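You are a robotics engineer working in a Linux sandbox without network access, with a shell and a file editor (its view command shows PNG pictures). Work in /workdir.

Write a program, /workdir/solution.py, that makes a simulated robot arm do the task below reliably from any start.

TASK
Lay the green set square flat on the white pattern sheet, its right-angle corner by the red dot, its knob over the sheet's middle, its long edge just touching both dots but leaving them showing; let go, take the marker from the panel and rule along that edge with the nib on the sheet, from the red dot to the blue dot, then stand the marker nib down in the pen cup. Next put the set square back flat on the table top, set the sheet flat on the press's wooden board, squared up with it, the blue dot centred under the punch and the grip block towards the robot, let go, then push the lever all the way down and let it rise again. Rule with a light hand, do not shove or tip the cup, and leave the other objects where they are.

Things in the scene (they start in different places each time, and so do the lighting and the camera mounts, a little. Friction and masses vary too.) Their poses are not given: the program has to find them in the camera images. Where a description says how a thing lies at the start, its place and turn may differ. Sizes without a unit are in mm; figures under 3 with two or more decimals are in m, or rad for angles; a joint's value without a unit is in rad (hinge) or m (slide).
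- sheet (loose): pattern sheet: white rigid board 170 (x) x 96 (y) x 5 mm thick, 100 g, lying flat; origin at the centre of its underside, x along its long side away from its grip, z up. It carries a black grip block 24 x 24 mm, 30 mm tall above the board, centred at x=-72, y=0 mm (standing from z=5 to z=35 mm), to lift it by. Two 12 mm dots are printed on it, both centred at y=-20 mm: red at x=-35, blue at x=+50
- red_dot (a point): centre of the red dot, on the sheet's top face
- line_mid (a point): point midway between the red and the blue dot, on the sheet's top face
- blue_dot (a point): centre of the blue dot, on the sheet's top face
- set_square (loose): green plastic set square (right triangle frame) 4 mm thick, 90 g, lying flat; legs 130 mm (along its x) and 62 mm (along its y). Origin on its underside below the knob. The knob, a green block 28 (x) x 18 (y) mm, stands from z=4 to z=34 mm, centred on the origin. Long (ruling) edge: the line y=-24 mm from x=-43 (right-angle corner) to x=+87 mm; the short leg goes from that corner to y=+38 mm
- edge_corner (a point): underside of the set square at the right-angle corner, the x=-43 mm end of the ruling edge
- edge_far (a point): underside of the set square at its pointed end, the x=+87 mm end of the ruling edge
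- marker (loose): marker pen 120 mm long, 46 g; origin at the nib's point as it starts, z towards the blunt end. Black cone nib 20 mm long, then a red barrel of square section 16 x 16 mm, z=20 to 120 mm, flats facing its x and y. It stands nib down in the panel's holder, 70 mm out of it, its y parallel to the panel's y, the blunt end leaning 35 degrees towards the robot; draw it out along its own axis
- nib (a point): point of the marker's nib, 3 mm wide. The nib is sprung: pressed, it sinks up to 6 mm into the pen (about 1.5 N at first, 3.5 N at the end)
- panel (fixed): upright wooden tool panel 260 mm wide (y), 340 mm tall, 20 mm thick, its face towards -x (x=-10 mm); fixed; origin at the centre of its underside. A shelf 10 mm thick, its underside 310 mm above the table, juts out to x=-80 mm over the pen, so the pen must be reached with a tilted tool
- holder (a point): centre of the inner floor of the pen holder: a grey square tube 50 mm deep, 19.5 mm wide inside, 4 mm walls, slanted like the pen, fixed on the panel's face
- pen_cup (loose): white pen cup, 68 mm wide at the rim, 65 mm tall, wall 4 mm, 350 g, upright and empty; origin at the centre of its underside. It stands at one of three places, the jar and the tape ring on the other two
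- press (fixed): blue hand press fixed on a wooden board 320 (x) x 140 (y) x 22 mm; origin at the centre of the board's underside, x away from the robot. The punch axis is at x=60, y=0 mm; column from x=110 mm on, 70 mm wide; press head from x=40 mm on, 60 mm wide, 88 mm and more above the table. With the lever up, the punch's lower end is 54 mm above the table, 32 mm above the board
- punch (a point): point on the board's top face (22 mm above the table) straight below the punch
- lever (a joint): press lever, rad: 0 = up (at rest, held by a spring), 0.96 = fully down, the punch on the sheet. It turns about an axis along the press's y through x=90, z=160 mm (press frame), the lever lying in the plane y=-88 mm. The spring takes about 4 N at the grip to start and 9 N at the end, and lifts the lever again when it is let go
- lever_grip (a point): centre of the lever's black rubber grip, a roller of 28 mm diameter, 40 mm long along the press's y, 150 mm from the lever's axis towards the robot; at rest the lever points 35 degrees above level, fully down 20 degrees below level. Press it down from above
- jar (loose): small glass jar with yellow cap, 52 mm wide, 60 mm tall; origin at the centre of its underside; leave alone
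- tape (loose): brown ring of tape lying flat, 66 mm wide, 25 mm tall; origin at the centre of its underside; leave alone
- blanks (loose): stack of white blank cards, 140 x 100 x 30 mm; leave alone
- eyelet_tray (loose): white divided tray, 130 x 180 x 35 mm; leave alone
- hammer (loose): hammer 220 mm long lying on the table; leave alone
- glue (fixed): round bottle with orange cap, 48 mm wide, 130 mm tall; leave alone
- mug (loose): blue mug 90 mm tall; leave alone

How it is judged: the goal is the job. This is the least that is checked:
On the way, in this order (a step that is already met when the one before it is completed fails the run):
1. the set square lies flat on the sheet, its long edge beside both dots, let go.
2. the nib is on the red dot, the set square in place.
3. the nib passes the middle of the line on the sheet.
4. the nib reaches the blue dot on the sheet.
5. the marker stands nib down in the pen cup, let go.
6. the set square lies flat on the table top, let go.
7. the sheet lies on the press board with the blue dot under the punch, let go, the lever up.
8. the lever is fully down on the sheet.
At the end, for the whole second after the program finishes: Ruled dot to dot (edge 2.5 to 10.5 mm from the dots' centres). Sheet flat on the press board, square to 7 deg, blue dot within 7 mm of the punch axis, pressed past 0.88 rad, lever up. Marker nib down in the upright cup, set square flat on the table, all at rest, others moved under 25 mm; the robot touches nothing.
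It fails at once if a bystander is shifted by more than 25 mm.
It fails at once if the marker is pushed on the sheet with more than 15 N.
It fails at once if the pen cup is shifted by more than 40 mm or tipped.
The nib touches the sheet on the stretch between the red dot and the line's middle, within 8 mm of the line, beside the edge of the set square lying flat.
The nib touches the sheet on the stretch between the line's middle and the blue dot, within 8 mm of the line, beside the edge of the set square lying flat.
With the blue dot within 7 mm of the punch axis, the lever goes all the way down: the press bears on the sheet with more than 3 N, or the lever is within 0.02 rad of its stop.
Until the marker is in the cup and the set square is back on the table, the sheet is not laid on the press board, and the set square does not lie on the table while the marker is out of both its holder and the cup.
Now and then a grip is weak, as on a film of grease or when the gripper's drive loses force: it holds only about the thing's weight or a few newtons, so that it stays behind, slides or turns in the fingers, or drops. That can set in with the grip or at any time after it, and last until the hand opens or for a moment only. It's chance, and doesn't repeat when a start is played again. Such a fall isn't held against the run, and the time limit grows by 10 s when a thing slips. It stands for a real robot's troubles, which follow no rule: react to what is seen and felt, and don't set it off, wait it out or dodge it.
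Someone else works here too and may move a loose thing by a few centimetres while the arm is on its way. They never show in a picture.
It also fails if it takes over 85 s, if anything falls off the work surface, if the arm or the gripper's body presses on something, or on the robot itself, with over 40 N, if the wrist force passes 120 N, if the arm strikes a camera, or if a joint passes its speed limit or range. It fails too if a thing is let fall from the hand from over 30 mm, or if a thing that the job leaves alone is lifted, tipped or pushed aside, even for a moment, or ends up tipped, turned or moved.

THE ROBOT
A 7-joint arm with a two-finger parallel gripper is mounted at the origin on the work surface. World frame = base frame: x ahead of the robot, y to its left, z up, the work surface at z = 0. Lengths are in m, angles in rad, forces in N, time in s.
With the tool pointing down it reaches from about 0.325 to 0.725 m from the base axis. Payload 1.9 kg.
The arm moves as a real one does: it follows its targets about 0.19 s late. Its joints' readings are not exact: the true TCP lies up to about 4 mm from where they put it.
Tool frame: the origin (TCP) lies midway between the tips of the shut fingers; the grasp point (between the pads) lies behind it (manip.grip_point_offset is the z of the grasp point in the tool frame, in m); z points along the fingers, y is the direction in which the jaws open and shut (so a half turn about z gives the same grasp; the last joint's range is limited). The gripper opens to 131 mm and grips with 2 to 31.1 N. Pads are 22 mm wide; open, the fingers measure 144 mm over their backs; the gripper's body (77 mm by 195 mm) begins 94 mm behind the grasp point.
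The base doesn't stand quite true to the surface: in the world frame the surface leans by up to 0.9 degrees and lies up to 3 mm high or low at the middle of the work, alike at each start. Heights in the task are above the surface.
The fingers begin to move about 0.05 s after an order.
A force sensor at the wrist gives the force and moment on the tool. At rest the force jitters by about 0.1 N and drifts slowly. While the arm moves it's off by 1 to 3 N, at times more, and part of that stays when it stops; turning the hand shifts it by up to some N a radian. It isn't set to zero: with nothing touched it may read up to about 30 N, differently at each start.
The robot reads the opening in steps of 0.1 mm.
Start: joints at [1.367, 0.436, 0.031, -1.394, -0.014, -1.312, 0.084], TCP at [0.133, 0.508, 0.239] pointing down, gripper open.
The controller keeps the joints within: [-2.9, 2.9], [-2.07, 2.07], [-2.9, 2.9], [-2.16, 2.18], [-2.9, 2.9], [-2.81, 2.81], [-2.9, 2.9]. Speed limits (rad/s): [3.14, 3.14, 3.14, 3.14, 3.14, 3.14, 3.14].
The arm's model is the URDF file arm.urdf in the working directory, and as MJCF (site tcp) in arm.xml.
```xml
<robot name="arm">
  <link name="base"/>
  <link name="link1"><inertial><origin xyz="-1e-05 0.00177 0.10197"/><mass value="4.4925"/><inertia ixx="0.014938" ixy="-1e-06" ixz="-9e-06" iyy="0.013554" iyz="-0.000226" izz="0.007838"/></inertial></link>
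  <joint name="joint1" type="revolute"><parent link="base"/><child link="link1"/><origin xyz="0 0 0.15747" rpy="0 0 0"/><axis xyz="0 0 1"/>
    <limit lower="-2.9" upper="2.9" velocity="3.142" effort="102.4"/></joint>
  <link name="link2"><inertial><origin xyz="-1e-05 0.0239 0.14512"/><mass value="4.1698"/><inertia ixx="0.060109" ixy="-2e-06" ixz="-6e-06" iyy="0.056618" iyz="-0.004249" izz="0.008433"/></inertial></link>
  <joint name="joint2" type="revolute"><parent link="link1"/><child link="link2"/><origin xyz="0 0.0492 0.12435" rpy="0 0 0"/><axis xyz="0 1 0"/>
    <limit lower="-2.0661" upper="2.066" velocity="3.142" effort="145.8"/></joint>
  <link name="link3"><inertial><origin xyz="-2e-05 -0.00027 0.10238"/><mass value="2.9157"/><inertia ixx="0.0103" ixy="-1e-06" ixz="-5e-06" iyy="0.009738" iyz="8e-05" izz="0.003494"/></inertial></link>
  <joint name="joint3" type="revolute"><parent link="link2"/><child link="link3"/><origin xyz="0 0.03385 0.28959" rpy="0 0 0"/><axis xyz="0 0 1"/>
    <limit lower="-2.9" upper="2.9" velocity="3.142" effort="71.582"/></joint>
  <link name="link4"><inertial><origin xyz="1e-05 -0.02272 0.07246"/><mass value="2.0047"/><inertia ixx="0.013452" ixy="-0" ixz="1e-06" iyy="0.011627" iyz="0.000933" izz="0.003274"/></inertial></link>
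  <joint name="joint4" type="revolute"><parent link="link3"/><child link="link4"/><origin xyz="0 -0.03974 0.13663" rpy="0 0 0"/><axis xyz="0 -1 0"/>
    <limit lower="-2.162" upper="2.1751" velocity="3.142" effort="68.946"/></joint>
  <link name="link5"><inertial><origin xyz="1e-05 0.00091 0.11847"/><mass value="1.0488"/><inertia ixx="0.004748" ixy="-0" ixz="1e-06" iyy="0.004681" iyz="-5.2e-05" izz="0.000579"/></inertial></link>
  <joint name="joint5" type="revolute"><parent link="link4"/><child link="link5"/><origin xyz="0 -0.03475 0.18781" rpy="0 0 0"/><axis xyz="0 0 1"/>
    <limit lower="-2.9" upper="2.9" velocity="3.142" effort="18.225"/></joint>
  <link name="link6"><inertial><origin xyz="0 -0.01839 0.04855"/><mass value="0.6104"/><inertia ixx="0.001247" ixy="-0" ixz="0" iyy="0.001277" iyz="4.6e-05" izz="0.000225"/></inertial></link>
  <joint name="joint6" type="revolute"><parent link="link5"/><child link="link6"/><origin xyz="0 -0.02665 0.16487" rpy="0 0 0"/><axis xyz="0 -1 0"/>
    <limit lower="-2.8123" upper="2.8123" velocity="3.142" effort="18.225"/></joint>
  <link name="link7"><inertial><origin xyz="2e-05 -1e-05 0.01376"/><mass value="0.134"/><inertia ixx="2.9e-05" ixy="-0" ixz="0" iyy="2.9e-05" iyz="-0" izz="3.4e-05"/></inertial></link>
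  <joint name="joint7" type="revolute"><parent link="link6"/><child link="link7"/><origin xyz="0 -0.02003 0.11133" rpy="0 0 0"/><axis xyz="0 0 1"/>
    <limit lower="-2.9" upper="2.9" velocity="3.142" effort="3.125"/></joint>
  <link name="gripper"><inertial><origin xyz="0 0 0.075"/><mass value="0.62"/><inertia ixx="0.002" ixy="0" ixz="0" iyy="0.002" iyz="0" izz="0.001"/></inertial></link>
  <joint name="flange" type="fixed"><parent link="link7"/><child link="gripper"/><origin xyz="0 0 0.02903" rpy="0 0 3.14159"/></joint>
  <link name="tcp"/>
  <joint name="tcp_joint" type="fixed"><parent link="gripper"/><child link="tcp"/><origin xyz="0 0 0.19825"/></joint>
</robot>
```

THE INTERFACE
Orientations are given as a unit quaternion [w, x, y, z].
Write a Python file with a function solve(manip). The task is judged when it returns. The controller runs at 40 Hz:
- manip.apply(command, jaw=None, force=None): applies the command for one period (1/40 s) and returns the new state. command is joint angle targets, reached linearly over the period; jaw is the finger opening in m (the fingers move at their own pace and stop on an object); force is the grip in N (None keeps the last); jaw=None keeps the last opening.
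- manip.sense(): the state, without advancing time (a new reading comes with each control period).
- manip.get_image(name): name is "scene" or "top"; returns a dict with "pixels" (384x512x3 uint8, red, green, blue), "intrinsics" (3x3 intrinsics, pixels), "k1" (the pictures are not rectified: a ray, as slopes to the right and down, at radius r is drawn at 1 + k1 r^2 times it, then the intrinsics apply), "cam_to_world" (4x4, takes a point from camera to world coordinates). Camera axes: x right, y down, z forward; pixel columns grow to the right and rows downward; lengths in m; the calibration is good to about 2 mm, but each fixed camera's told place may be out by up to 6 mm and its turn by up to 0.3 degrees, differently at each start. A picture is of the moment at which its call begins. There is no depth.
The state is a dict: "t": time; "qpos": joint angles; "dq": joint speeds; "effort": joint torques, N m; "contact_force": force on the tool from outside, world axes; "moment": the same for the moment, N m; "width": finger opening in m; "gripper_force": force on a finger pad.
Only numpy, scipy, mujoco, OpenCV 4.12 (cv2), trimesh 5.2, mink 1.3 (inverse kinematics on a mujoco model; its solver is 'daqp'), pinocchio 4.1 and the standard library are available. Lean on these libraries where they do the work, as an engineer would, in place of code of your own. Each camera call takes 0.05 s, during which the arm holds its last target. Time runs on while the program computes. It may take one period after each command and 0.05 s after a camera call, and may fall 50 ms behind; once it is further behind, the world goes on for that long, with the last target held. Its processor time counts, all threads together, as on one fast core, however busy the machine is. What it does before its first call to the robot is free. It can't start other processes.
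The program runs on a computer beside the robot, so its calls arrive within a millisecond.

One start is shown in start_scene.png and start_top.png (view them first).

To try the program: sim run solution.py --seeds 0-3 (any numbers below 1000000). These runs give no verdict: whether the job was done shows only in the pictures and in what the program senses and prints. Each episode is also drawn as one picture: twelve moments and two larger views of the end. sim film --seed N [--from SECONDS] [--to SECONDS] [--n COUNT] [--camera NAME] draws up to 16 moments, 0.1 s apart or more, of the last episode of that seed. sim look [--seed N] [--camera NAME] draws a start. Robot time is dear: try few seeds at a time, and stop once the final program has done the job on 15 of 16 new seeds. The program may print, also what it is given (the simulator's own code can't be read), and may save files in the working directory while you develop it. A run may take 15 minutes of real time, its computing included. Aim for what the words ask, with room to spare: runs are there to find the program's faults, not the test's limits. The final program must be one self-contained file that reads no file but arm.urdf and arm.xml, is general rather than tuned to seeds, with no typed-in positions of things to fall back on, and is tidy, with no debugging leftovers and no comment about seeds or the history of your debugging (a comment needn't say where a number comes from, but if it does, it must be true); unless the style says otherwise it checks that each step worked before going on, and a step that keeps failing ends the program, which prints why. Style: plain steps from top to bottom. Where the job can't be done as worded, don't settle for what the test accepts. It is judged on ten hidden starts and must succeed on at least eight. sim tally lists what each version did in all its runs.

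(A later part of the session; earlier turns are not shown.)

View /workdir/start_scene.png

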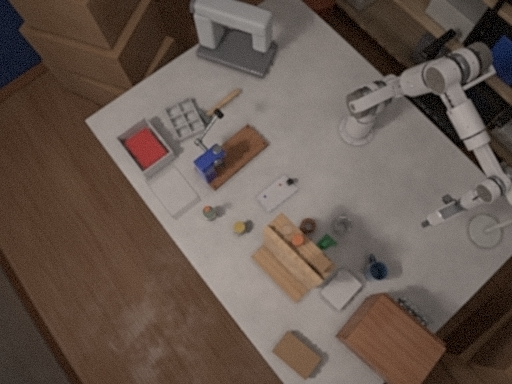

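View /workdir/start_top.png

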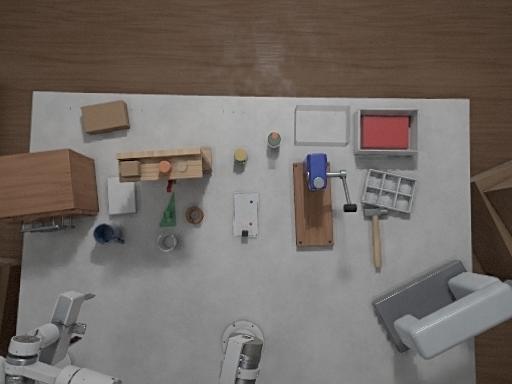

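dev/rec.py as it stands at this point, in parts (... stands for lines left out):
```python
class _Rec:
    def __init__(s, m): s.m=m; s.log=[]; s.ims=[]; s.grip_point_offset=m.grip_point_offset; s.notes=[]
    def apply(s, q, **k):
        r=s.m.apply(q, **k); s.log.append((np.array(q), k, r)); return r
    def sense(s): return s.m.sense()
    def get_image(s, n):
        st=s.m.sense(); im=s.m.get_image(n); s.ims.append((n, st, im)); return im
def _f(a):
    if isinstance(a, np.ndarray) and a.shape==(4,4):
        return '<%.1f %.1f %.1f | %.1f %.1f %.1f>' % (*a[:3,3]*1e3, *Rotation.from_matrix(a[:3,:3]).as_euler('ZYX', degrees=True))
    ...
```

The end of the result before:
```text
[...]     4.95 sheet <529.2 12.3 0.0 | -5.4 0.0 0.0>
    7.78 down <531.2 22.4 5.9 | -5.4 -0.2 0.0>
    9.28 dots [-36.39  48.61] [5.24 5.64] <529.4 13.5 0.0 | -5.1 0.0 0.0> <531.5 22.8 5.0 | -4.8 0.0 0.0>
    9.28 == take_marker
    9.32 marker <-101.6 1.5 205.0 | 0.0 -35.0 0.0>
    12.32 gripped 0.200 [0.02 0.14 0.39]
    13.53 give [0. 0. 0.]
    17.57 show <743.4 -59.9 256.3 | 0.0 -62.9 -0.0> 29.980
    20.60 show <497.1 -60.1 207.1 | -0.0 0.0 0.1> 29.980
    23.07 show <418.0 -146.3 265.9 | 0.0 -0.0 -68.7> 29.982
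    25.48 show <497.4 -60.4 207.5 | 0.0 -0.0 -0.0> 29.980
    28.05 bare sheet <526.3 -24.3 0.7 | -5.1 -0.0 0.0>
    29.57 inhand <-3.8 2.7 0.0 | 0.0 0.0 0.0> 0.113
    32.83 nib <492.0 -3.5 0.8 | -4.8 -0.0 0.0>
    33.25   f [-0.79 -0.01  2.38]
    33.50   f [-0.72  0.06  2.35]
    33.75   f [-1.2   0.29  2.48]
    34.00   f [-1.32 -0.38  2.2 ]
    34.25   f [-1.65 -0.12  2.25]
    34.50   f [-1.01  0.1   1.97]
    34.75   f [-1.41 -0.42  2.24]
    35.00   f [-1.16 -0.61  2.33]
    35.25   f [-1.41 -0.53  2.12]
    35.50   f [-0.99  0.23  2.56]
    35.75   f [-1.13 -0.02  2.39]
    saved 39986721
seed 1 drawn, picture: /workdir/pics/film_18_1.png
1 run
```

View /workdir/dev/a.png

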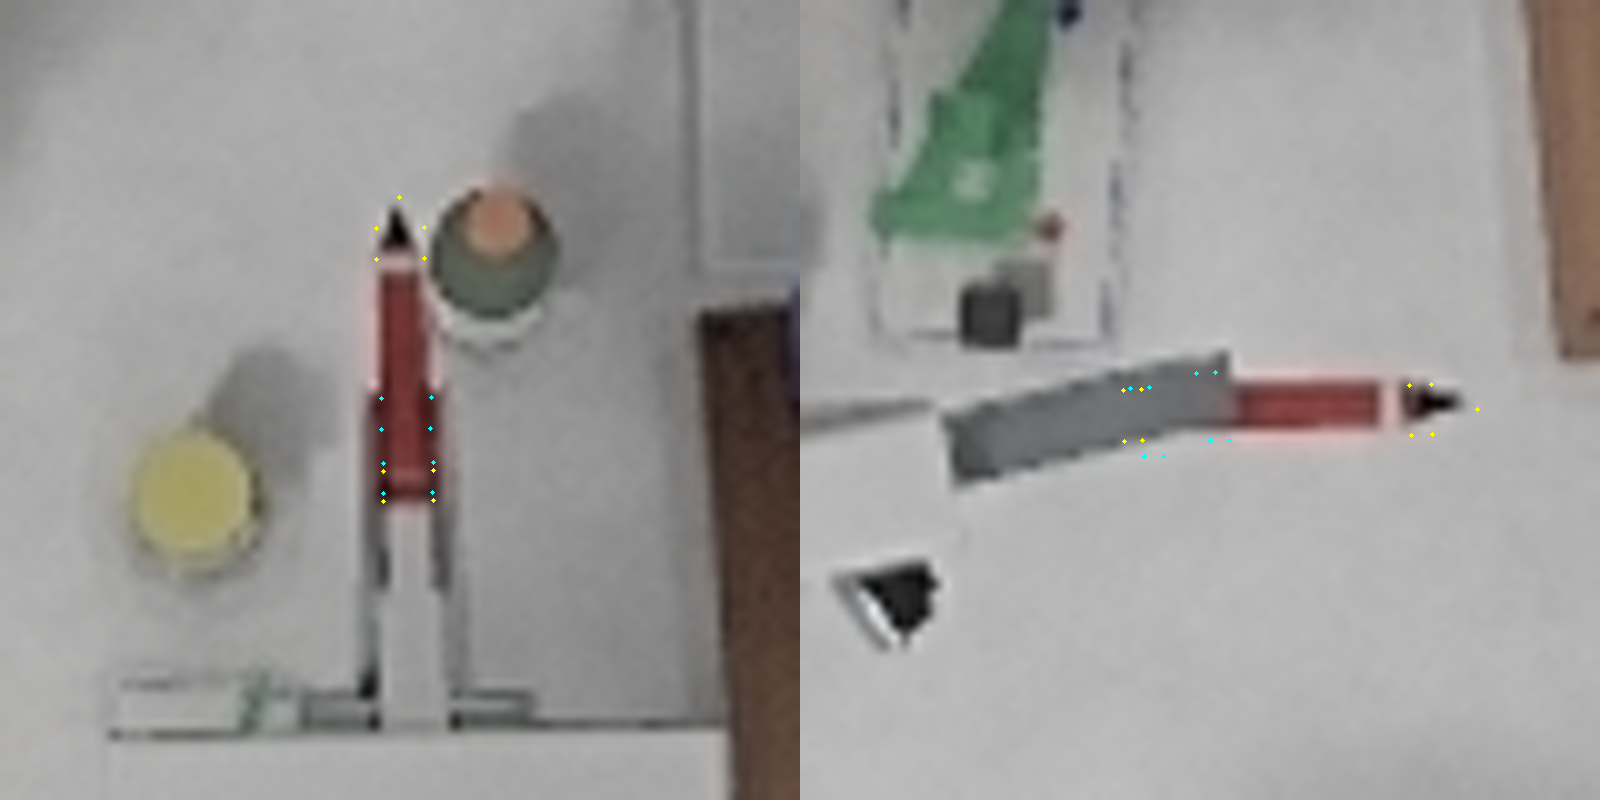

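```bash
cd /workdir/dev; python3 - <<'E'
def rep(s,a,b):
    assert s.count(a)==1,a
    return s.replace(a,b)
s=open('p1.py').read()
s=rep(s,"SHEET_EDGES = edges(5, (-80, -48, 10, -48), (40, 48, -80, 48), (-85, 44, -85, 22), (-85, -26, -85, -44))","SHEET_EDGES = edges(5, (-78, -48, 20, -48), (-85, 40, -85, 22), (-85, -26, -85, -42))  # seen against the board")
s=rep(s,"BARREL = box((-8, 8), (-8, 8), (20, 120))","BARREL = box((-8, 8), (-8, 8), (26, 120))  # the part that looks red")
s=rep(s,"MARKER_END_HEIGHT = 205","MARKER_END_HEIGHT = 208")
s=rep(s,"middle = pose(z=-70 * MM)","middle = pose(*-BARREL.mean(0))")
a=s.index("def fit_marker");b=s.index("def red_patches")
s=s[:a]+'''def fit_marker(view, moved, count):
    """Fit the marker's red barrel to the picture; moved gives its pose for count parameters."""
    residual = view.mismatch(View.RED, [BARREL], place(moved(np.zeros(count)), BARREL))
    return moved(fit(lambda p: residual(moved(p)), count))


'''+s[b:]
s=s.replace("fit_marker([view]","fit_marker(view").replace(", 2)[0]\n    return None",", 2)\n    return None").replace("@ middle, 3)[0]","@ middle, 3)")
s=rep(s,"def find_fingertips",'''def find_marker_in_hand(view, expected, pivot):
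    """Pose of the held marker, which may have turned about the pivot between the pads, or slid."""
    def moved(turn, slide, aside=0.0):
        return expected @ pose(*pivot, pitch=turn / 70) @ pose(*np.array([0, aside, slide]) * MM - pivot)

    turns = np.arange(-28, 29, 7)
    residual = view.mismatch(View.RED, [BARREL], np.vstack([place(moved(t, 0), BARREL) for t in (-10, 10)]))
    start = min(turns, key=lambda turn: np.linalg.norm(residual(moved(turn, 0)))) * np.array([1, 0, 0])
    turn, slide, aside = start + fit(lambda p: np.append(residual(moved(*start + p)), 0.008 * p[1]), 3)
    dbg('   fit', turn, slide, aside, np.sum(residual(moved(turn, slide, aside)) ** 2))
    if np.sum(residual(moved(turn, slide, aside)) ** 2) > 0.45:
        raise Failed("the marker is not to be made out in the hand")
    return moved(turn, slide)


def find_fingertips''')
open('p1.py','w').write(s)

s=open('p2.py').read()
a=s.index("        detours = [");b=s.index("        ends = self.clearance")
s=s[:a]+'''        detours = [(0, 0), (0, 0.05), (0.05, 0), (0.05, 0.05), (0, 0.1), (0.1, 0.05), (0.1, 0.12), (0.16, 0.16)]
        corner = shifted(goal, min(self.goal[0, 3] - goal[0, 3], 0), 0, height - goal[2, 3])
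        ways = [[goal], [corner, goal]]
        ways += [[shifted(T, -back, 0, height + up - T[2, 3]) for T in (self.goal, goal)] + [goal]
                 for back, up in detours]
'''+s[b:]
a=s.index("    def touch_down");b=s.index("    def open(")
s=s[:a]+'''    def touch_down(self, rest, force, overrun):
        """Lower the tool, slowing near the pose rest, until something carries force; returns the free reading."""
        self.settle(1.5 * MM)
        self.wait(0.1)
        free = self.force(5)[2]
        height = self.goal[2, 3] - rest[2, 3]
        while height > -overrun:
            carried = self.force(2)[2] - free
            if carried > force:
                self.step(shifted(rest, z=self.tool[2, 3] - rest[2, 3] - 0.5 * MM))
                self.wait(0.15)
                if self.force(5)[2] - free > 0.9 * force:
                    return free
            height -= PERIOD * (0.024 if height > 5 * MM and carried < 1.5 else 0.01)
            self.step(shifted(rest, z=height))
        raise Failed("nothing was felt on lowering it")

'''+s[b:]
s=rep(s,"        self.held_width = 0.0\n","        self.held_width = 0.0\n        self.gripped_at = None  # the tool's pose when it took hold\n")
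s=rep(s,"self.held, self.held_width = relative(self.goal, thing), width","self.held, self.held_width, self.gripped_at = relative(self.goal, thing), width, self.goal")
s=rep(s,"        self.show_pose = None","        self.marker_place = \"holder\"  # or \"hand\", \"cup\", \"table\"\n        self.marker_slips = 0  # strokes spoilt in the present grip\n        self.show_pose = None")
s=rep(s,'''"marker": [] if self.marker is None else [(self.marker, box((-10, 10), (-10, 10), (0, 120)))],''','''"marker": [] if self.marker_place == "hand" else [(self.marker, box((-10, 10), (-10, 10), (0, 120)))],''')
s=rep(s,'''[(self.press @ pose(0.09, -0.088, 0.16, pitch=LEVER_REST),
                            box((-165, 0), (-20, 20), (-14, 14)))],''','''[(self.press @ LEVER, box((-165, 0), (-20, 20), (-14, 14)))],''')
s=s[:s.index("# ---------------------------------------------------------------- the steps")].rstrip()+'''

    def locate_sheet(self, view):
        """Find the sheet on the table, on the press board, or partly on each."""
        sheet = find_sheet(view, 0)
        x, y, _ = place(relative(self.press, sheet), SHEET_POINTS).T
        on_board = np.mean((abs(x) < 160 * MM) & (abs(y) < 70 * MM))
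        if on_board > 0:
            sheet = find_sheet(view, BOARD_TOP if on_board > 0.5 else 0.7 * BOARD_TOP)
        if on_board > 0.5:
            sheet = view.snap(-view.tint(View.WARM), SHEET_EDGES, sheet, (12, 9, 9), 0.015)[0]
        self.sheet = sheet

    def locate_square(self, view):
        """Find the set square on the table or on the sheet."""
        self.square = find_square(view, 0)
        x, y, _ = relative(self.sheet, self.square)[:3, 3]
        if abs(x) < 85 * MM and abs(y) < 48 * MM:
            self.square = find_square(view, SHEET_TOP, shifted(self.square, z=SHEET_TOP))

    def locate_marker(self, view):
        """Find the marker in its holder, in the cup, or lying where it fell."""
        marker, self.marker_place = find_marker_in_holder(view, self.panel), "holder"
        if marker is None:
            marker, self.marker_place = find_marker_in_cup(view, self.cup), "cup"
        if marker is None:
            marker, self.marker_place = find_marker_lying(view), "table"
        self.marker = marker

    def update(self, view):
        """Find all the loose things anew."""
        self.locate_sheet(view)
        self.locate_square(view)
        self.cup = find_cup(view, self.press, self.cup)
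        self.bystanders = find_bystanders(view)
        if self.arm.held is None:
            self.locate_marker(view)
        dbg('   seen', self.sheet, self.square, self.cup, self.marker_place, self.marker, len(self.bystanders))

    def dots_from_edge(self):
        """The two dots' places along the ruling edge, from the knob, and their distances from that edge."""
        dots = place(relative(self.square, self.sheet), [RED_DOT, BLUE_DOT])
        return dots[:, 0], RULING_EDGE - dots[:, 1]

    def square_by_dots(self, tolerance):
        along, apart = self.dots_from_edge()
        dbg('   dots', along * 1e3, apart * 1e3)
        return abs(apart - DOT_RADIUS).max() < tolerance and abs(along[0] - RED_DOT[0]) < 3 * tolerance

    def sheet_under_punch(self, tolerance):
        error = relative(self.press @ SHEET_ON_PRESS, self.sheet)
        dbg('   punch', (place(error, BLUE_DOT) - BLUE_DOT) * 1e3, np.degrees(yaw_of(error)))
        return gap(error, np.eye(4), BLUE_DOT) < tolerance and abs(yaw_of(error)) < np.radians(3)


# ---------------------------------------------------------------- handling

KNOB, KNOB_WIDTH = np.array([0, 0, 22]) * MM, 18 * MM  # where the pads take each thing, in its own frame
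BLOCK, BLOCK_WIDTH = np.array([-72, 0, 22]) * MM, 24 * MM
BARREL_GRIP, BARREL_WIDTH = np.array([0, 0, 94]) * MM, 16 * MM
SQUARE_ON_SHEET = pose(0, 10 * MM, SHEET_TOP)  # puts the ruling edge on the rims of both dots
SHEET_ON_PRESS = pose(10 * MM, 20 * MM, BOARD_TOP)  # puts the blue dot under the punch
NIB_FROM_EDGE = 5.5 * MM
NIB_SINK = 2 * MM
SHOW_LEAN = 0.75  # of the hand, so that the top camera sees past its body
PEN_LEAN = 0.2  # of the hand against the marker, likewise
TRIES = 4


def attempt(step, arm, bench):
    """Do a step; if it fails, get clear, look again and retry."""
    for tries_left in reversed(range(TRIES)):
        try:
            if tries_left < TRIES - 1 and step is not survey:
                recover(arm, bench)
            dbg('==', step.__name__)
            return step(arm, bench)
        except Failed as reason:
            print(f"{arm.state['t']:.1f} s, {step.__name__}: {reason}")
            if not tries_left:
                raise GaveUp(f"{step.__name__} failed {TRIES} times, last because {reason}") from reason


def recover(arm, bench):
    """Put back a held set square or sheet (a held marker is kept), rise and look at the bench."""
    if arm.held is not None and bench.marker_place != "hand":
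        home = arm.gripped_at
        try:
            arm.move(shifted(home, z=max(arm.goal[2, 3] - home[2, 3], 14 * MM)), pace=0.6)
            arm.move(shifted(home, z=14 * MM), pace=0.6)
            arm.touch_down(home, 5.0, 10 * MM)
        except Failed as reason:
            print(f"on putting it back, {reason}")
    if arm.held is None:
        arm.open(max(arm.state["width"], 40 * MM))
    arm.move(shifted(arm.goal @ pose(z=-30 * MM), z=30 * MM), bump=np.inf)
    bench.update(bench.stand_back())


def pick_up(arm, bench, thing, grasp, width, find_again):
    """Grip the set square or the sheet, after a last look at it from just above."""
    arm.open(width + 26 * MM, wait=False)
    arm.travel(shifted(grasp, z=70 * MM), bench.obstacles(), then=[shifted(grasp, z=36 * MM)])
    arm.settle(12 * MM)
    again = find_again(bench.look())
    dbg('   again', relative(thing, again), grasp)
    if gap(thing, again, box((0, 40), (-10,), (0,))) > 6 * MM:
        raise Failed("it has been moved")
    arm.move(grasp, pace=0.5, bump=8.0)
    arm.settle(1.5 * MM)
    arm.grip(thing, width)


def set_down(arm, rest):
    """Lower the held set square or sheet until it lies flat, let go and lift the fingers clear."""
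    arm.touch_down(rest, 5.0, 12 * MM)
    dbg('   down', arm.tool @ arm.held)
    arm.open(arm.held_width + 22 * MM)
    arm.move(shifted(arm.goal, z=45 * MM))


def take_square(arm, bench, targets):
    """Lift the set square so that it can be laid at one of the targets; returns that target."""
    obstacles = bench.obstacles("square")

    def room(option):
        target, lean = option
        ends = [arm.grasp_pose(T, KNOB, lean) for T in (bench.square, target)]
        return arm.clearance([shifted(T, -4 * MM, 0, z) for T in ends for z in (70 * MM, -3 * MM)], obstacles)

    options = ((target, lean) for target in targets for lean in (0.25, 0.17, 0.35, 0.08, 0.45, 0.0, -0.15))
    target, lean = choose(itertools.islice(options, 42), room, "there is no room for the hand", enough=10 * MM)
    pick_up(arm, bench, bench.square, arm.grasp_pose(bench.square, KNOB, lean), KNOB_WIDTH,
            lambda view: find_square(view, bench.square[2, 3], bench.square))
    arm.move(shifted(arm.goal, z=30 * MM), pace=0.7)
    return target


def put_square(arm, bench, target):
    rest = target @ np.linalg.inv(arm.held)
    arm.travel(shifted(rest, z=45 * MM), bench.obstacles("square"), place(arm.held, SQUARE_POINTS),
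               then=[shifted(rest, z=14 * MM)])
    set_down(arm, rest)
    bench.square = target
    bench.update(bench.stand_back())


def marker_grasps(arm, bench, marker):
    """Ways to take the marker, best first: its pose as held, the tool's pose, and the way out."""
    if bench.marker_place == "table":
        for lean in (0.6, 0.75):
            held = marker @ pose(yaw=np.pi)
            yield held, shifted(arm.grasp_pose(held, BARREL_GRIP, -lean), z=9 * MM), np.array([0, 0, 70 * MM])
    elif bench.marker_place == "cup":
        for lean, quarter in itertools.product((PEN_LEAN, 0.0, -0.3, -0.55), range(4)):
            held = marker @ pose(yaw=quarter * np.pi / 2)
            yield held, arm.grasp_pose(held, BARREL_GRIP + (0, 0, 8 * MM), lean), marker[:3, 2] * 95 * MM
    else:
        for lean in (PEN_LEAN, 0.1, 0.0, -0.1):
            yield marker, arm.grasp_pose(marker, BARREL_GRIP, lean), marker[:3, 2] * 78 * MM


def choose_marker_grasp(arm, bench, markers):
    obstacles = bench.obstacles("marker", *["cup"] * (bench.marker_place == "cup"))
    grasps = (grasp for marker in markers for grasp in marker_grasps(arm, bench, marker)
              if abs(yaw_of(grasp[1] @ DOWN)) < 2.2)
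    return choose(grasps, lambda grasp: arm.clearance([shifted(grasp[1], *grasp[2]), grasp[1]], obstacles),
                  "there is no room for the hand at the marker", enough=8 * MM)


def shift_fallen_marker(arm, bench):
    """Take the lying marker from above and lay it where the hand can come at it from its blunt end."""
    middle = np.array([0, 0, 65 * MM])
    occupied = bench.obstacles("marker") + [(bench.sheet, SHEET_POINTS)]
    spots = (pose(x, y, 8 * MM, yaw, np.pi / 2) @ pose(*-middle)
             for x in (0.38, 0.44, 0.5) for y in (0.12, -0.1, 0.2, 0.3) for yaw in (1.3, -1.3))
    spots = (T for T in spots if distance(place(T, MARKER_AXIS), occupied) > 35 * MM)
    target = choose_marker_grasp(arm, bench, spots)[0] @ pose(yaw=np.pi)

    def hand(marker, side):
        return shifted(arm.grasp_pose(marker @ pose(*middle, pitch=-np.pi / 2) @ pose(yaw=side), (0, 0, 0), 0),
                       z=4 * MM)

    side = min((0, np.pi), key=lambda s: max(abs(yaw_of(hand(T, s) @ DOWN)) for T in (bench.marker, target)))
    grip_lying_marker(arm, bench, bench.marker, hand(bench.marker, side))
    arm.move(shifted(arm.goal, z=50 * MM))
    arm.travel(shifted(hand(target, side), z=50 * MM), bench.obstacles("marker"), place(arm.held, MARKER_AXIS),
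               then=[shifted(hand(target, side), z=8 * MM)])
    set_down(arm, hand(target, side))
    bench.marker = target


def grip_lying_marker(arm, bench, marker, grasp):
    """Feel for the surface with the open fingers astride the marker, and grip it just above."""
    arm.open(36 * MM, wait=False)
    arm.travel(shifted(grasp, z=70 * MM), bench.obstacles(), then=[shifted(grasp, z=14 * MM)])
    arm.touch_down(grasp, 2.5, 10 * MM)
    arm.move(shifted(arm.goal, z=2 * MM))
    arm.settle()
    arm.grip(shifted(marker, z=arm.goal[2, 3] - grasp[2, 3] - 1 * MM), BARREL_WIDTH)


def draw_out(arm, way_out, free):
    """Draw the marker along way_out, giving way to any sideways push."""
    axis = way_out / np.linalg.norm(way_out)
    start, give = arm.goal, np.zeros(3)
    for share in np.sin(np.linspace(0, np.pi / 2, 52)) ** 3:
        push = arm.force(2) - free
        if np.linalg.norm(push) > 25:
            arm.halt()
            arm.open(40 * MM)
            raise Failed("the marker is stuck")
        push -= axis * (push @ axis)
        give += 0.03 * MM * (push - np.clip(push, -1.5, 1.5))
        arm.step(shifted(start, *share * way_out + give))
    dbg('   give', give * 1e3)


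def inspect_marker(arm, bench):
    """Show the held marker to the top camera and note how it sits; returns how far its nib has shifted."""
    lean = np.arctan2(-arm.held[0, 2], -arm.held[2, 2])
    show = bench.show_pose @ pose(pitch=min(-lean - PEN_LEAN, 0))
    arm.travel(show, bench.obstacles(), place(arm.held, MARKER_AXIS))
    arm.settle(2 * MM)
    before = arm.held
    arm.held = relative(arm.tool, find_marker_in_hand(bench.look(), arm.tool @ before, BARREL_GRIP + (0, 0, 6 * MM)))
    dbg('   inhand', relative(before, arm.held), arm.tool @ arm.held)
    return abs(relative(before, arm.held)[0, 3])


def put_marker_in_cup(arm, bench):
    """Lower the held marker into the cup and lean it away from the sheet, where the hand has more to do."""
    obstacles, load, grasp = bench.obstacles(), place(arm.held, MARKER_AXIS), np.linalg.inv(arm.held)
    x, y, _ = relative(bench.sheet, bench.cup)[:3, 3]
    away = yaw_of(bench.sheet) + np.arctan2(y, x - np.clip(x, -0.1, 0))
    options = []
    for heading in away + np.radians((0, 45, -45, 90, -90, 180)):
        floor = bench.cup @ pose(z=CUP_FLOOR, yaw=heading)
        ways = [[floor @ stance @ pose(yaw=quarter * np.pi / 2) @ grasp
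                 for stance in (pose(z=85 * MM), pose(-6 * MM, pitch=0.25))] for quarter in range(4)]
        options += sorted(ways, key=lambda way: abs(yaw_of(way[0] @ DOWN)))[:3]
    above, rest = choose(options, lambda way: arm.clearance(way, bench.obstacles("cup")),
                         "there is no room for the hand at the cup")
    arm.travel(shifted(above, -70 * MM, 0, 10 * MM), obstacles, load)
    arm.settle(10 * MM)
    cup = find_cup(bench.look(), bench.press, bench.cup)
    dbg('   cup', relative(bench.cup, cup), rest)
    if gap(cup, bench.cup, (0, 0, 0)) > 6 * MM:
        raise Failed("the cup has been moved")
    arm.move(above)
    arm.settle(8 * MM)
    bench.look('scene')
    arm.move(shifted(above, z=-35 * MM), shifted(rest, z=16 * MM), pace=0.6, bump=7.0)
    arm.touch_down(rest, 1.0, 14 * MM)
    dbg('   cupfloor', arm.tool @ arm.held)
    arm.open(34 * MM)
    arm.move(shifted(arm.goal @ pose(z=-35 * MM), z=25 * MM))
    bench.marker, bench.marker_place = rest @ np.linalg.inv(grasp), "cup"
    bench.update(bench.stand_back())


def draw_line(arm, bench):
    """Set the nib on the red dot and draw it along the set square's edge to the blue dot."""
    along, _ = bench.dots_from_edge()
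    obstacles, grasp = bench.obstacles(), np.linalg.inv(arm.held)
    slant = np.clip(PEN_LEAN + np.arctan2(-arm.held[0, 2], -arm.held[2, 2]), -0.25, 0.3)
    strokes = [[bench.square @ pose(x, RULING_EDGE - NIB_FROM_EDGE, pitch=change - slant) @ grasp
                for x in along + (-1 * MM, 1.5 * MM)] for change in (0, 0.1, 0.2, -0.1, 0.3)]
    start, end = choose(strokes, lambda ends: arm.clearance([shifted(T, z=-8 * MM) for T in ends], obstacles),
                        "there is no room for the hand over the sheet")
    arm.travel(shifted(start, z=55 * MM), obstacles, place(arm.held, MARKER_AXIS), then=[shifted(start, z=20 * MM)])
    arm.settle(3 * MM)
    square = find_square(bench.look(), SHEET_TOP, bench.square)
    dbg('   again', relative(bench.square, square), start)
    if gap(square, bench.square, (40 * MM, -10 * MM, 0)) > 4.5 * MM:
        raise Failed("the set square has been moved")
    bench.marker_slips += 1
    free = arm.touch_down(start, 1.0, 14 * MM)
    dbg('   nib', arm.tool @ arm.held)
    height = arm.goal[2, 3] - start[2, 3] - NIB_SINK
    arm.move(shifted(start, z=height))
    arm.wait(0.25)
    bench.look('scene')
    end = shifted(end, z=height)
    fs = []
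    for T in [*arm.route(arm.goal, [end], pace=0.22), *[end] * 14]:
        arm.step(T)
        fs.append(arm.force(6)[2] - free)
        if not 0.7 < arm.force(6)[2] - free < 7.0:
            arm.halt()
            raise Failed(f"the nib's load changed to {arm.force(6)[2] - free:.1f} N")
    dbg('   load', min(fs), max(fs))
    bench.look('scene')
    arm.move(shifted(end, z=55 * MM))


# ---------------------------------------------------------------- the steps

def survey(arm, bench):
    """Find everything while the arm is still out of the way."""
    bench.press, bench.panel = find_fixtures(View(arm.manip.get_image("top")))
    bench.update(bench.look())
    bench.square_home = bench.square


def match_camera_to_arm(arm, bench):
    """Show the shut fingers to the top camera, against a plain background, and remove its offset."""
    view = bench.look()
    view.hide(place(bench.sheet @ SQUARE_ON_SHEET, SQUARE_CORNERS))
    busy = (cv2.morphologyEx(np.log(view.light + 0.05), cv2.MORPH_GRADIENT, None)
            + abs(view.tint(View.WARM)) + 0.5 * view.hidden)
    backdrop = box(np.arange(-24, 64, 4), np.arange(-32, 33, 4), (0,))
    spots = [pose(x, y, 0.2, pitch=-SHOW_LEAN) @ DOWN for x in (0.59, 0.62) for y in np.arange(-0.16, 0.13, 0.02)]
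    spots.sort(key=lambda T: np.mean(view.sample(busy, T[:3, 3] + backdrop) ** 2))
    obstacles = bench.obstacles()
    bench.show_pose = choose(spots, lambda T: arm.clearance([T], obstacles, MARKER_AXIS),
                             "there is no room to show the fingers", enough=25 * MM)
    arm.open(0.0, wait=False)
    arm.travel(shifted(bench.show_pose, 10 * MM, -10 * MM), obstacles)
    arm.settle(6 * MM)
    offsets = []
    for share in (0.8, 0.6, 0.4, 0.2, 0):
        arm.step(shifted(bench.show_pose, share * 10 * MM, -share * 10 * MM))
        offsets.append(find_fingertips(bench.look(), arm.tool))
    dbg('tips', [o is not None and (o[:2] * 1e3).round(1) for o in offsets], bench.show_pose)
    offsets = np.array([offset for offset in offsets if offset is not None])
    if len(offsets) < 3 or np.median(abs(offsets - np.median(offsets, axis=0)), axis=0).max() > 1.5 * MM:
        raise Failed("the fingertips are not to be made out")
    bench.correct(-np.median(offsets, axis=0))


def lay_square_on_sheet(arm, bench):
    take_square(arm, bench, [bench.sheet @ SQUARE_ON_SHEET])
    view = bench.look()
    if view.sees(place(bench.sheet, SHEET_POINTS)).all():
        bench.locate_sheet(view)
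    put_square(arm, bench, bench.sheet @ SQUARE_ON_SHEET)
    if not bench.square_by_dots(2 * MM):
        raise Failed("the set square's edge does not touch both dots")


def take_marker(arm, bench):
    """Take the marker from its holder or, after a slip, from the cup or from where it fell."""
    try:
        marker, grasp, way_out = choose_marker_grasp(arm, bench, [bench.marker])
    except Failed:
        if bench.marker_place != "table":
            raise
        shift_fallen_marker(arm, bench)
        marker, grasp, way_out = choose_marker_grasp(arm, bench, [bench.marker])
    dbg('   grasp', grasp, relative(bench.panel, marker @ pose(z=.12)))
    if bench.marker_place == "table":
        grip_lying_marker(arm, bench, marker, grasp)
        free = arm.force(4)
    else:
        arm.open(42 * MM, wait=False)
        arm.travel(shifted(grasp, *0.8 * way_out), bench.obstacles())
        arm.move(grasp, pace=0.6, bump=10.0)
        arm.settle(1 * MM)
        free = arm.force(4)
        arm.grip(marker, BARREL_WIDTH)
    bench.marker_place, bench.marker_slips = "hand", 0
    draw_out(arm, way_out, free)


def rule_line(arm, bench):
    # The marker waits in the cup while the set square is put right, and is gripped afresh from there.
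    square_astray = not bench.square_by_dots(3 * MM)
    weak_grip = bench.marker_slips > (0 if arm.state["gripper_force"] < 0.9 * arm.GRIP_FORCE else 1)
    if arm.held is not None and (square_astray or weak_grip):
        put_marker_in_cup(arm, bench)
    if square_astray:
        attempt(lay_square_on_sheet, arm, bench)
    if arm.held is None:
        attempt(take_marker, arm, bench)
    inspect_marker(arm, bench)
    draw_line(arm, bench)


def stand_marker_in_cup(arm, bench):
    if bench.marker_place == "cup":
        return
    if arm.held is None:
        attempt(take_marker, arm, bench)
    inspect_marker(arm, bench)
    put_marker_in_cup(arm, bench)
    bench.square_by_dots(1)
    if bench.marker_place != "cup":
        raise Failed("the marker is not in the cup")


def return_square_to_table(arm, bench):
    """Lay the set square on the free patch of table nearest to where it came from."""
    occupied = bench.obstacles("square") + [(bench.sheet, SHEET_POINTS)]
    offsets = sorted(box(range(-90, 61, 30), range(-150, 31, 30), (0,)), key=np.linalg.norm)
    spots = (shifted(bench.square_home, *offset) for offset in offsets)
    target = take_square(arm, bench, (T for T in spots if distance(place(T, SQUARE_POINTS), occupied) > 12 * MM))
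    put_square(arm, bench, target)
    if distance(place(bench.square, SQUARE_POINTS), occupied) < 3 * MM:
        raise Failed("the set square does not lie free on the table")


def lay_sheet_in_press(arm, bench):
    target = bench.press @ SHEET_ON_PRESS
    obstacles = bench.obstacles("sheet")
    lean = choose((0.2, 0.1, 0.0, -0.1, -0.2),
                  lambda lean: arm.clearance([shifted(arm.grasp_pose(T, BLOCK, lean), -4 * MM, 0, 6 * MM)
                                              for T in (bench.sheet, target)], obstacles),
                  "there is no room for the hand", enough=8 * MM)
    pick_up(arm, bench, bench.sheet, arm.grasp_pose(bench.sheet, BLOCK, lean), BLOCK_WIDTH,
            lambda view: follow_dots(view, bench.sheet))
    rest = target @ np.linalg.inv(arm.held)
    carry = shifted(rest, z=13 * MM)
    arm.move(shifted(arm.goal, z=carry[2, 3] - arm.goal[2, 3]), pace=0.6)
    arm.settle(3 * MM)
    level = arm.tool @ arm.held
    seen = follow_dots(bench.look(), level)
    dbg('   lifted', relative(level, seen))
    if gap(level, seen, BLUE_DOT) > 4 * MM:
        raise Failed("the sheet hangs askew in the fingers")
    arm.travel(carry, obstacles, place(arm.held, SHEET_POINTS), pace=0.6, bump=9.0)
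    set_down(arm, rest)
    bench.sheet = target
    bench.update(bench.stand_back())
    if not bench.sheet_under_punch(3.5 * MM):
        raise Failed("the blue dot is not centred under the punch")


def work_lever(arm, bench):
    """Push the lever's grip down along its arc with shut fingers until the punch bears, and follow it up."""
    def lever(angle):
        return bench.press @ LEVER @ pose(pitch=-angle)

    def hand(angle):
        return pose(*place(lever(angle), LEVER_GRIP) + (0, 0, ROLLER_RADIUS), yaw_of(bench.press)) @ DOWN

    if not bench.sheet_under_punch(4.5 * MM):
        attempt(lay_sheet_in_press, arm, bench)
    arm.open(0.0, wait=False)
    arm.travel(shifted(hand(0), z=30 * MM), bench.obstacles(), then=[hand(-0.06)])
    arm.settle(2 * MM)
    if gap(follow_dots(bench.look(), bench.sheet), bench.sheet, RED_DOT) > 5 * MM:
        raise Failed("the sheet has been moved")
    free = arm.force(4)
    for angle in np.concatenate([np.linspace(-0.06, 0.88, 70), np.linspace(0.88, LEVER_TRAVEL + 0.1, 72)]):
        arm.step(hand(angle))
        if (arm.force(3) - free) @ lever(angle)[:3, 2] > LEVER_SPRING + 6:
            break
    arm.wait(0.35)
    push = (arm.force(4) - free) @ lever(angle)[:3, 2]
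    short = arm.tool[2, 3] - hand(LEVER_TRAVEL)[2, 3]
    dbg('   bottom', angle, push, short, arm.force(4) - free)
    for angle in np.linspace(angle, -0.06, 55):
        arm.step(hand(angle))
    arm.move(shifted(arm.goal, z=40 * MM))
    if push < LEVER_SPRING + 4 or abs(short) > 9 * MM:
        raise Failed(f"the lever took {push:.0f} N, {short / MM:.0f} mm above its stop")
    view = bench.stand_back()
    bench.update(view)
    if view.sample(view.light, place(lever(0), LEVER_GRIP)) > 0.5:
        raise Failed("the lever has not risen")
    if not bench.sheet_under_punch(4.5 * MM):
        raise Failed("the sheet has shifted under the punch")


def solve(manip):
    arm = Arm(manip)
    bench = Bench(arm)
    try:
        attempt(survey, arm, bench)
        attempt(match_camera_to_arm, arm, bench)
        attempt(lay_square_on_sheet, arm, bench)
        attempt(take_marker, arm, bench)
        attempt(rule_line, arm, bench)
        attempt(stand_marker_in_cup, arm, bench)
        attempt(return_square_to_table, arm, bench)
        attempt(lay_sheet_in_press, arm, bench)
        attempt(work_lever, arm, bench)
    except GaveUp as reason:
        print(f"Stopped: {reason}.")
    else:
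        print(f"Done after {arm.state['t']:.1f} s.")
'''
s=rep(s,"def travel(self, goal, obstacles, load=(), then=()):","def travel(self, goal, obstacles, load=(), then=(), **manner):")
s=rep(s,"self.move(*way, *then)","self.move(*way, *then, **manner)")
open('p2.py','w').write(s)

s=open('p1.py').read()
s=rep(s,'''says why."""
''','''says why."""


class GaveUp(Exception):
    """A step kept failing."""
''')
s=rep(s,"BLOCK_TOP =","DOT_RADIUS = 6 * MM\nBLOCK_TOP =")
s=rep(s,"\nSQUARE_PARTS =","SHEET_POINTS = box(np.linspace(-85, 85, 8), np.linspace(-48, 48, 7), (0, 5))\n\nRULING_EDGE = -24 * MM\nSQUARE_PARTS =")
s=rep(s,"\nMARKER_LENGTH =","SQUARE_POINTS = np.vstack(SQUARE_PARTS[:3] + [SQUARE_EDGES[0][::6]])\n\nMARKER_LENGTH =")
s=rep(s,"BARREL = box","MARKER_AXIS = box((0,), (0,), np.linspace(0, 100, 6))\nBARREL = box")
s=rep(s,"\nCUP_HEIGHT =","LEVER = pose(90 * MM, -88 * MM, 160 * MM, pitch=np.radians(35))  # at rest, in the press's frame\nLEVER_GRIP = np.array([-150, 0, 0]) * MM\nLEVER_TRAVEL = 0.96\nLEVER_SPRING = 9.0\nROLLER_RADIUS = 14 * MM\n\nCUP_HEIGHT =")
s=rep(s,"def find_cup(view, press):",'''def follow_dots(view, sheet):
    """The sheet's pose, moved to match whichever of its dots shows past the hand."""
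    for image, dot in zip(sheet_marks(view)[1::-1], place(sheet, [BLUE_DOT, RED_DOT])):
        if view.sees(dot + box((-9, 9), (-9, 9), (0,))).all():
            centre = spot_centre(view, spot_centre(view, dot, 9 * MM, 0.6), DOT_RADIUS, 0.6)
            if view.sample(image, centre) < 0.5:
                raise Failed("the sheet is not where it should be")
            return shifted(sheet, *centre - dot)
    return sheet


def find_cup(view, press, last=None):''')
s=rep(s,"    grid = grid[:, grid[0, :, 1] > press[1, 3]]\n","""    grid = grid[:, grid[0, :, 1] > press[1, 3]]
    if last is not None:
        grid = grid[abs(grid[:, 0, 0] - last[0, 3]) < 0.11][:, abs(grid[0, :, 1] - last[1, 3]) < 0.11]
""")
s=rep(s,"""    if score.max() < 0.42:
        raise""","""    dbg('   cupscore', float(score.max()))
    if last is not None and score.max() < 0.35:
        return last  # the marker's red, or the hand, covers too much of the rim to tell
    if score.max() < 0.35:
        raise""")
open('p1.py','w').write(s)
s=open('p2.py').read()
s=rep(s,"(-140, 140), (0, 200))))\n","(-140, 140), (0, 200))))\n            view.hide(place(self.press, PRESS_HEAD))\n")
s=rep(s,"(self.press, box((35, 165), (-36, 36), (54, 225)))","(self.press, PRESS_HEAD)")
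open('p2.py','w').write(s)
s=open('p1.py').read()
s=rep(s,"LEVER = pose","PRESS_HEAD = box((36, 165), (-36, 36), (54, 225))\nLEVER = pose")
open('p1.py','w').write(s)
s=open('rec.py').read()
s=rep(s,"r=s.m.apply(q, **k); ","""r=s.m.apply(q, **k)
        if k.get('jaw') is not None: s.jaw=k['jaw']; s.g=30
        if getattr(s,'jaw',1)==0 and .01<r['width']<.027 and len(s.log)>9 and abs(s.log[-6][2]['width']-r['width'])<3e-4 and abs(r['gripper_force']-s.g)>4:
            s.g=r['gripper_force']; print('%.2f    PADFORCE %.1f'%(r['t'],s.g))
        """)
open('rec.py','w').write(s)
E
./go.sh 2-4
```

```text
seed 2: ran (20.92 s, 0.05 s of it while the program computed)
  peaks (forces smoothed over 0.04 s; joint_speed as a share of its limit): {'wrist_N': 8.53, 'joint_speed': 0.46}; upsets: ['set_square was moved 19 mm at 4.9 s']
  printed:
    0.00 == survey
    0.10    cupscore 0.635
    0.15    seen <545.7 -72.2 0.0 | 3.9 0.0 0.0> <463.1 323.7 0.0 | 9.1 0.0 0.0> <676.0 32.0 0.0 | 0.0 0.0 0.0> holder <661.6 257.8 109.7 | -7.6 -35.0 0.0> 5
    0.15 == match_camera_to_arm
    3.35 tips [array([1.5, 2. ]), array([1. , 1.4]), array([0.5, 1. ]), array([2. , 2.2]), array([1.5, 0.8])] <620.0 -140.0 200.0 | 0.0 -43.0 180.0>
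    3.35 == lay_square_on_sheet
    5.58    again <17.6 -11.8 0.0 | -0.5 0.0 0.0> <464.5 322.8 10.9 | 9.1 -14.3 180.0>
    5.5 s, lay_square_on_sheet: it has been moved
    7.05    cupscore 0.567
    7.05    seen <544.8 -73.2 0.0 | 3.5 0.0 0.0> <478.3 313.0 0.0 | 9.4 0.0 0.0> <674.0 30.0 0.0 | 0.0 0.0 0.0> holder <659.5 256.7 109.7 | -7.6 -35.0 0.0> 5
    7.05 == lay_square_on_sheet
    8.32    again <2.7 -0.8 0.0 | 0.1 0.0 0.0> <481.1 313.4 10.9 | 9.4 -14.3 180.0>
    13.43    down <545.3 -63.5 6.4 | 3.5 -0.2 -0.0>
    14.95    cupscore 0.550
    14.95    seen <545.0 -72.5 0.0 | 3.6 0.0 0.0> <545.0 -64.5 5.0 | 3.7 0.0 0.0> <674.0 30.0 0.0 | 0.0 0.0 0.0> holder <659.6 256.9 109.7 | -7.6 -35.0 0.0> 5
    14.95    dots [-35.52  49.48] [3.91 4.01]
    14.9 s, lay_square_on_sheet: the set square's edge does not touch both dots
    15.88    cupscore 0.546
    15.88    seen <545.0 -72.6 0.0 | 3.6 0.0 0.0> <544.9 -64.5 5.0 | 3.5 0.0 0.0> <674.0 30.0 0.0 | 0.0 0.0 0.0> holder <659.5 256.9 109.7 | -7.6 -35.0 0.0> 5
    15.88 == lay_square_on_sheet
    17.05    again <5.5 -2.1 0.0 | 1.5 0.0 0.0> <547.7 -64.3 15.9 | 3.5 -14.3 180.0>
    17.0 s, lay_square_on_sheet: it has been moved
    18.45    cupscore 0.548
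    18.45    seen <545.0 -72.4 0.0 | 3.6 0.0 0.0> <544.9 -64.5 5.0 | 3.4 0.0 0.0> <674.0 30.0 0.0 | 0.0 0.0 0.0> holder <659.5 256.7 109.7 | -7.6 -35.0 0.0> 5
    18.45 == lay_square_on_sheet
    19.62    again <5.5 -2.0 0.0 | 1.7 0.0 0.0> <547.8 -64.3 15.9 | 3.4 -14.3 180.0>
    19.6 s, lay_square_on_sheet: it has been moved
    Stopped: lay_square_on_sheet failed 4 times, last because it has been moved.
    saved 41132297
seed 3: ran (29.4 s)
  peaks (forces smoothed over 0.04 s; joint_speed as a share of its limit): {'wrist_N': 14.51, 'joint_speed': 0.49}; upsets: ['set_square was moved 25 mm at 1.3 s']
  printed:
    0.00 == survey
    0.10    cupscore 0.858
    0.10    seen <480.2 42.8 0.0 | 3.9 0.0 0.0> <481.2 287.6 0.0 | 9.3 0.0 0.0> <640.0 14.0 0.0 | 0.0 0.0 0.0> holder <671.9 270.7 109.7 | -3.4 -35.0 0.0> 4
    0.10 == match_camera_to_arm
    3.27 tips [array([-4.5, -3.6]), array([-4. , -3.8]), array([-4.5, -3.8]), array([-3.5, -3.6]), array([-4. , -3.6])] <590.0 -100.0 200.0 | 0.0 -43.0 180.0>
    3.27 == lay_square_on_sheet
    5.22    again <-4.7 23.8 0.0 | -1.1 0.0 0.0> <488.0 291.7 10.9 | 9.3 -14.3 180.0>
    5.2 s, lay_square_on_sheet: it has been moved
    6.67    cupscore 0.848
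    6.67    seen <484.2 46.5 0.0 | 3.9 0.0 0.0> <472.5 313.2 0.0 | 9.1 0.0 0.0> <644.0 18.0 0.0 | 0.0 0.0 0.0> holder <675.8 274.4 109.7 | -3.4 -35.0 0.0> 4
    6.67 == lay_square_on_sheet
    7.95    again <4.2 -0.9 0.0 | 0.2 0.0 0.0> <475.3 313.6 10.9 | 9.1 -14.3 180.0>
    12.80    down <484.3 56.5 6.1 | 3.9 -0.1 -0.0>
    14.25    cupscore 0.850
    14.25    seen <484.4 46.6 0.0 | 4.5 0.0 0.0> <483.7 53.2 5.0 | 4.8 0.0 0.0> <644.0 18.0 0.0 | 0.0 0.0 0.0> holder <676.1 274.3 109.7 | -3.4 -35.0 0.0> 5
    14.25    dots [-35.07  49.93] [2.38 2.94]
    14.2 s, lay_square_on_sheet: the set square's edge does not touch both dots
    15.18    cupscore 0.846
    15.18    seen <484.4 46.6 0.0 | 4.5 0.0 0.0> <483.7 53.1 5.0 | 5.0 0.0 0.0> <644.0 18.0 0.0 | 0.0 0.0 0.0> holder <676.2 274.3 109.7 | -3.4 -35.0 0.0> 5
    15.18 == lay_square_on_sheet
    16.27    again <3.1 1.7 0.0 | -2.5 0.0 0.0> <486.6 53.4 15.9 | 5.0 -14.3 180.0>
    18.48    PADFORCE 16.8
    18.50    PADFORCE 9.0
    18.55    PADFORCE 30.1
    19.50    down <483.9 56.6 9.5 | 4.4 -0.0 -0.0>
    20.95    cupscore 0.852
    20.95    seen <484.7 46.9 0.0 | 4.7 0.0 0.0> <483.6 53.1 5.0 | 5.5 0.0 0.0> <644.0 18.0 0.0 | 0.0 0.0 0.0> holder <675.7 274.4 109.7 | -3.4 -35.0 0.0> 4
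    20.95    dots [-34.77  50.22] [1.74 2.87]
    20.9 s, lay_square_on_sheet: the set square's edge does not touch both dots
    21.88    cupscore 0.851
    21.88    seen <484.6 46.7 0.0 | 4.5 0.0 0.0> <483.5 53.3 5.0 | 5.5 0.0 0.0> <644.0 18.0 0.0 | 0.0 0.0 0.0> holder <675.6 274.5 109.7 | -3.4 -35.0 0.0> 5
    21.88 == lay_square_on_sheet
    22.98    again <2.8 1.3 0.0 | -2.4 0.0 0.0> <486.3 53.5 15.9 | 5.5 -14.3 180.0>
    26.65    down <484.7 56.9 5.4 | 4.5 -0.1 -0.0>
    28.10    cupscore 0.850
    28.10    seen <484.4 46.6 0.0 | 4.4 0.0 0.0> <484.7 53.5 5.0 | 5.7 0.0 0.0> <644.0 18.0 0.0 | 0.0 0.0 0.0> holder <675.7 274.4 109.7 | -3.4 -35.0 0.0> 4
    28.10    dots [-36.37  48.6 ] [2.09 3.96]
    28.1 s, lay_square_on_sheet: the set square's edge does not touch both dots
    Stopped: lay_square_on_sheet failed 4 times, last because the set square's edge does not touch both dots.
    saved 42435721
seed 4: ran (32.25 s)
  peaks (forces smoothed over 0.04 s; joint_speed as a share of its limit): {'wrist_N': 10.75, 'joint_speed': 0.6}
  printed:
    0.00 == survey
    0.10    cupscore 0.800
    0.10    seen <549.6 -4.9 0.0 | 13.4 0.0 0.0> <452.0 347.8 0.0 | -17.4 0.0 0.0> <678.0 66.0 0.0 | 0.0 0.0 0.0> holder <639.1 300.5 109.7 | -2.5 -35.0 -0.0> 4
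    0.10 == match_camera_to_arm
    3.27 tips [array([-11. ,   1.1]), array([-11.5,   0.7]), array([-11.5,   1.2]), array([-11. ,   1.1]), array([-12. ,   0.7])] <590.0 -100.0 200.0 | 0.0 -43.0 180.0>
    3.27 == lay_square_on_sheet
    5.55    again <4.5 -1.4 0.0 | 0.1 0.0 0.0> <466.2 345.8 10.9 | -17.4 -14.3 180.0>
    10.95    down <560.0 3.6 6.4 | 13.5 -0.2 -0.1>
    12.50    cupscore 0.749
    12.50    seen <561.9 -5.2 0.0 | 14.1 0.0 0.0> <556.9 -0.2 5.0 | 12.9 0.0 0.0> <690.0 64.0 0.0 | 0.0 0.0 0.0> holder <650.7 299.0 109.7 | -2.5 -35.0 -0.0> 4
    12.50    dots [-30.83  54.15] [2.74 1.01]
    12.4 s, lay_square_on_sheet: the set square's edge does not touch both dots
    13.43    cupscore 0.729
    13.43    seen <561.7 -5.5 0.0 | 14.0 0.0 0.0> <557.1 -0.3 5.0 | 12.9 0.0 0.0> <690.0 64.0 0.0 | 0.0 0.0 0.0> holder <650.3 299.1 109.7 | -2.5 -35.0 -0.0> 4
    13.43 == lay_square_on_sheet
    14.60    again <0.9 0.2 0.0 | -0.6 0.0 0.0> <559.8 0.4 15.9 | 12.9 -14.3 180.0>
    18.27    down <560.0 4.1 5.4 | 14.0 -0.1 -0.0>
    19.82    cupscore 0.756
    19.82    seen <561.8 -4.8 0.0 | 14.5 0.0 0.0> <560.7 1.2 5.0 | 14.0 0.0 0.0> <690.0 64.0 0.0 | 0.0 0.0 0.0> holder <650.6 299.0 109.7 | -2.5 -35.0 -0.0> 4
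    19.82    dots [-35.24  49.76] [2.38 1.64]
    19.8 s, lay_square_on_sheet: the set square's edge does not touch both dots
    20.75    cupscore 0.723
    20.75    seen <561.6 -5.0 0.0 | 14.4 0.0 0.0> <560.3 1.4 5.0 | 13.6 0.0 0.0> <690.0 64.0 0.0 | 0.0 0.0 0.0> holder <650.5 299.0 109.7 | -2.5 -35.0 -0.0> 4
    20.75 == lay_square_on_sheet
    21.95    again <-1.0 0.7 0.0 | -0.7 0.0 0.0> <563.1 2.0 15.9 | 13.6 -14.3 180.0>
    25.60    down <559.9 4.6 5.4 | 14.4 -0.1 -0.0>
    27.15    cupscore 0.747
    27.15    seen <561.8 -5.2 0.0 | 14.1 0.0 0.0> <560.7 2.0 5.0 | 13.9 0.0 0.0> <690.0 64.0 0.0 | 0.0 0.0 0.0> holder <650.8 299.0 109.7 | -2.5 -35.0 -0.0> 4
    27.15    dots [-35.56  49.44] [3.33 3.1 ]
    27.1 s, lay_square_on_sheet: the set square's edge does not touch both dots
    28.07    cupscore 0.710
    28.07    seen <561.5 -5.2 0.0 | 14.2 0.0 0.0> <560.7 2.1 5.0 | 13.9 0.0 0.0> <690.0 64.0 0.0 | 0.0 0.0 0.0> holder <650.3 299.1 109.7 | -2.5 -35.0 -0.0> 4
    28.07 == lay_square_on_sheet
    29.27    again <-1.1 0.6 0.0 | -0.5 0.0 0.0> <563.4 2.8 15.9 | 13.9 -14.3 180.0>
    30.50    PADFORCE 16.8
    30.52    PADFORCE 7.9
    30.9 s, lay_square_on_sheet: it slipped out of the fingers
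    Stopped: lay_square_on_sheet failed 4 times, last because it slipped out of the fingers.
    saved 40094036
seed 2 drawn, picture: /workdir/pics/film_21_2.png
seed 3 drawn, picture: /workdir/pics/film_21_3.png
seed 4 drawn, picture: /workdir/pics/film_21_4.png
3 run
```

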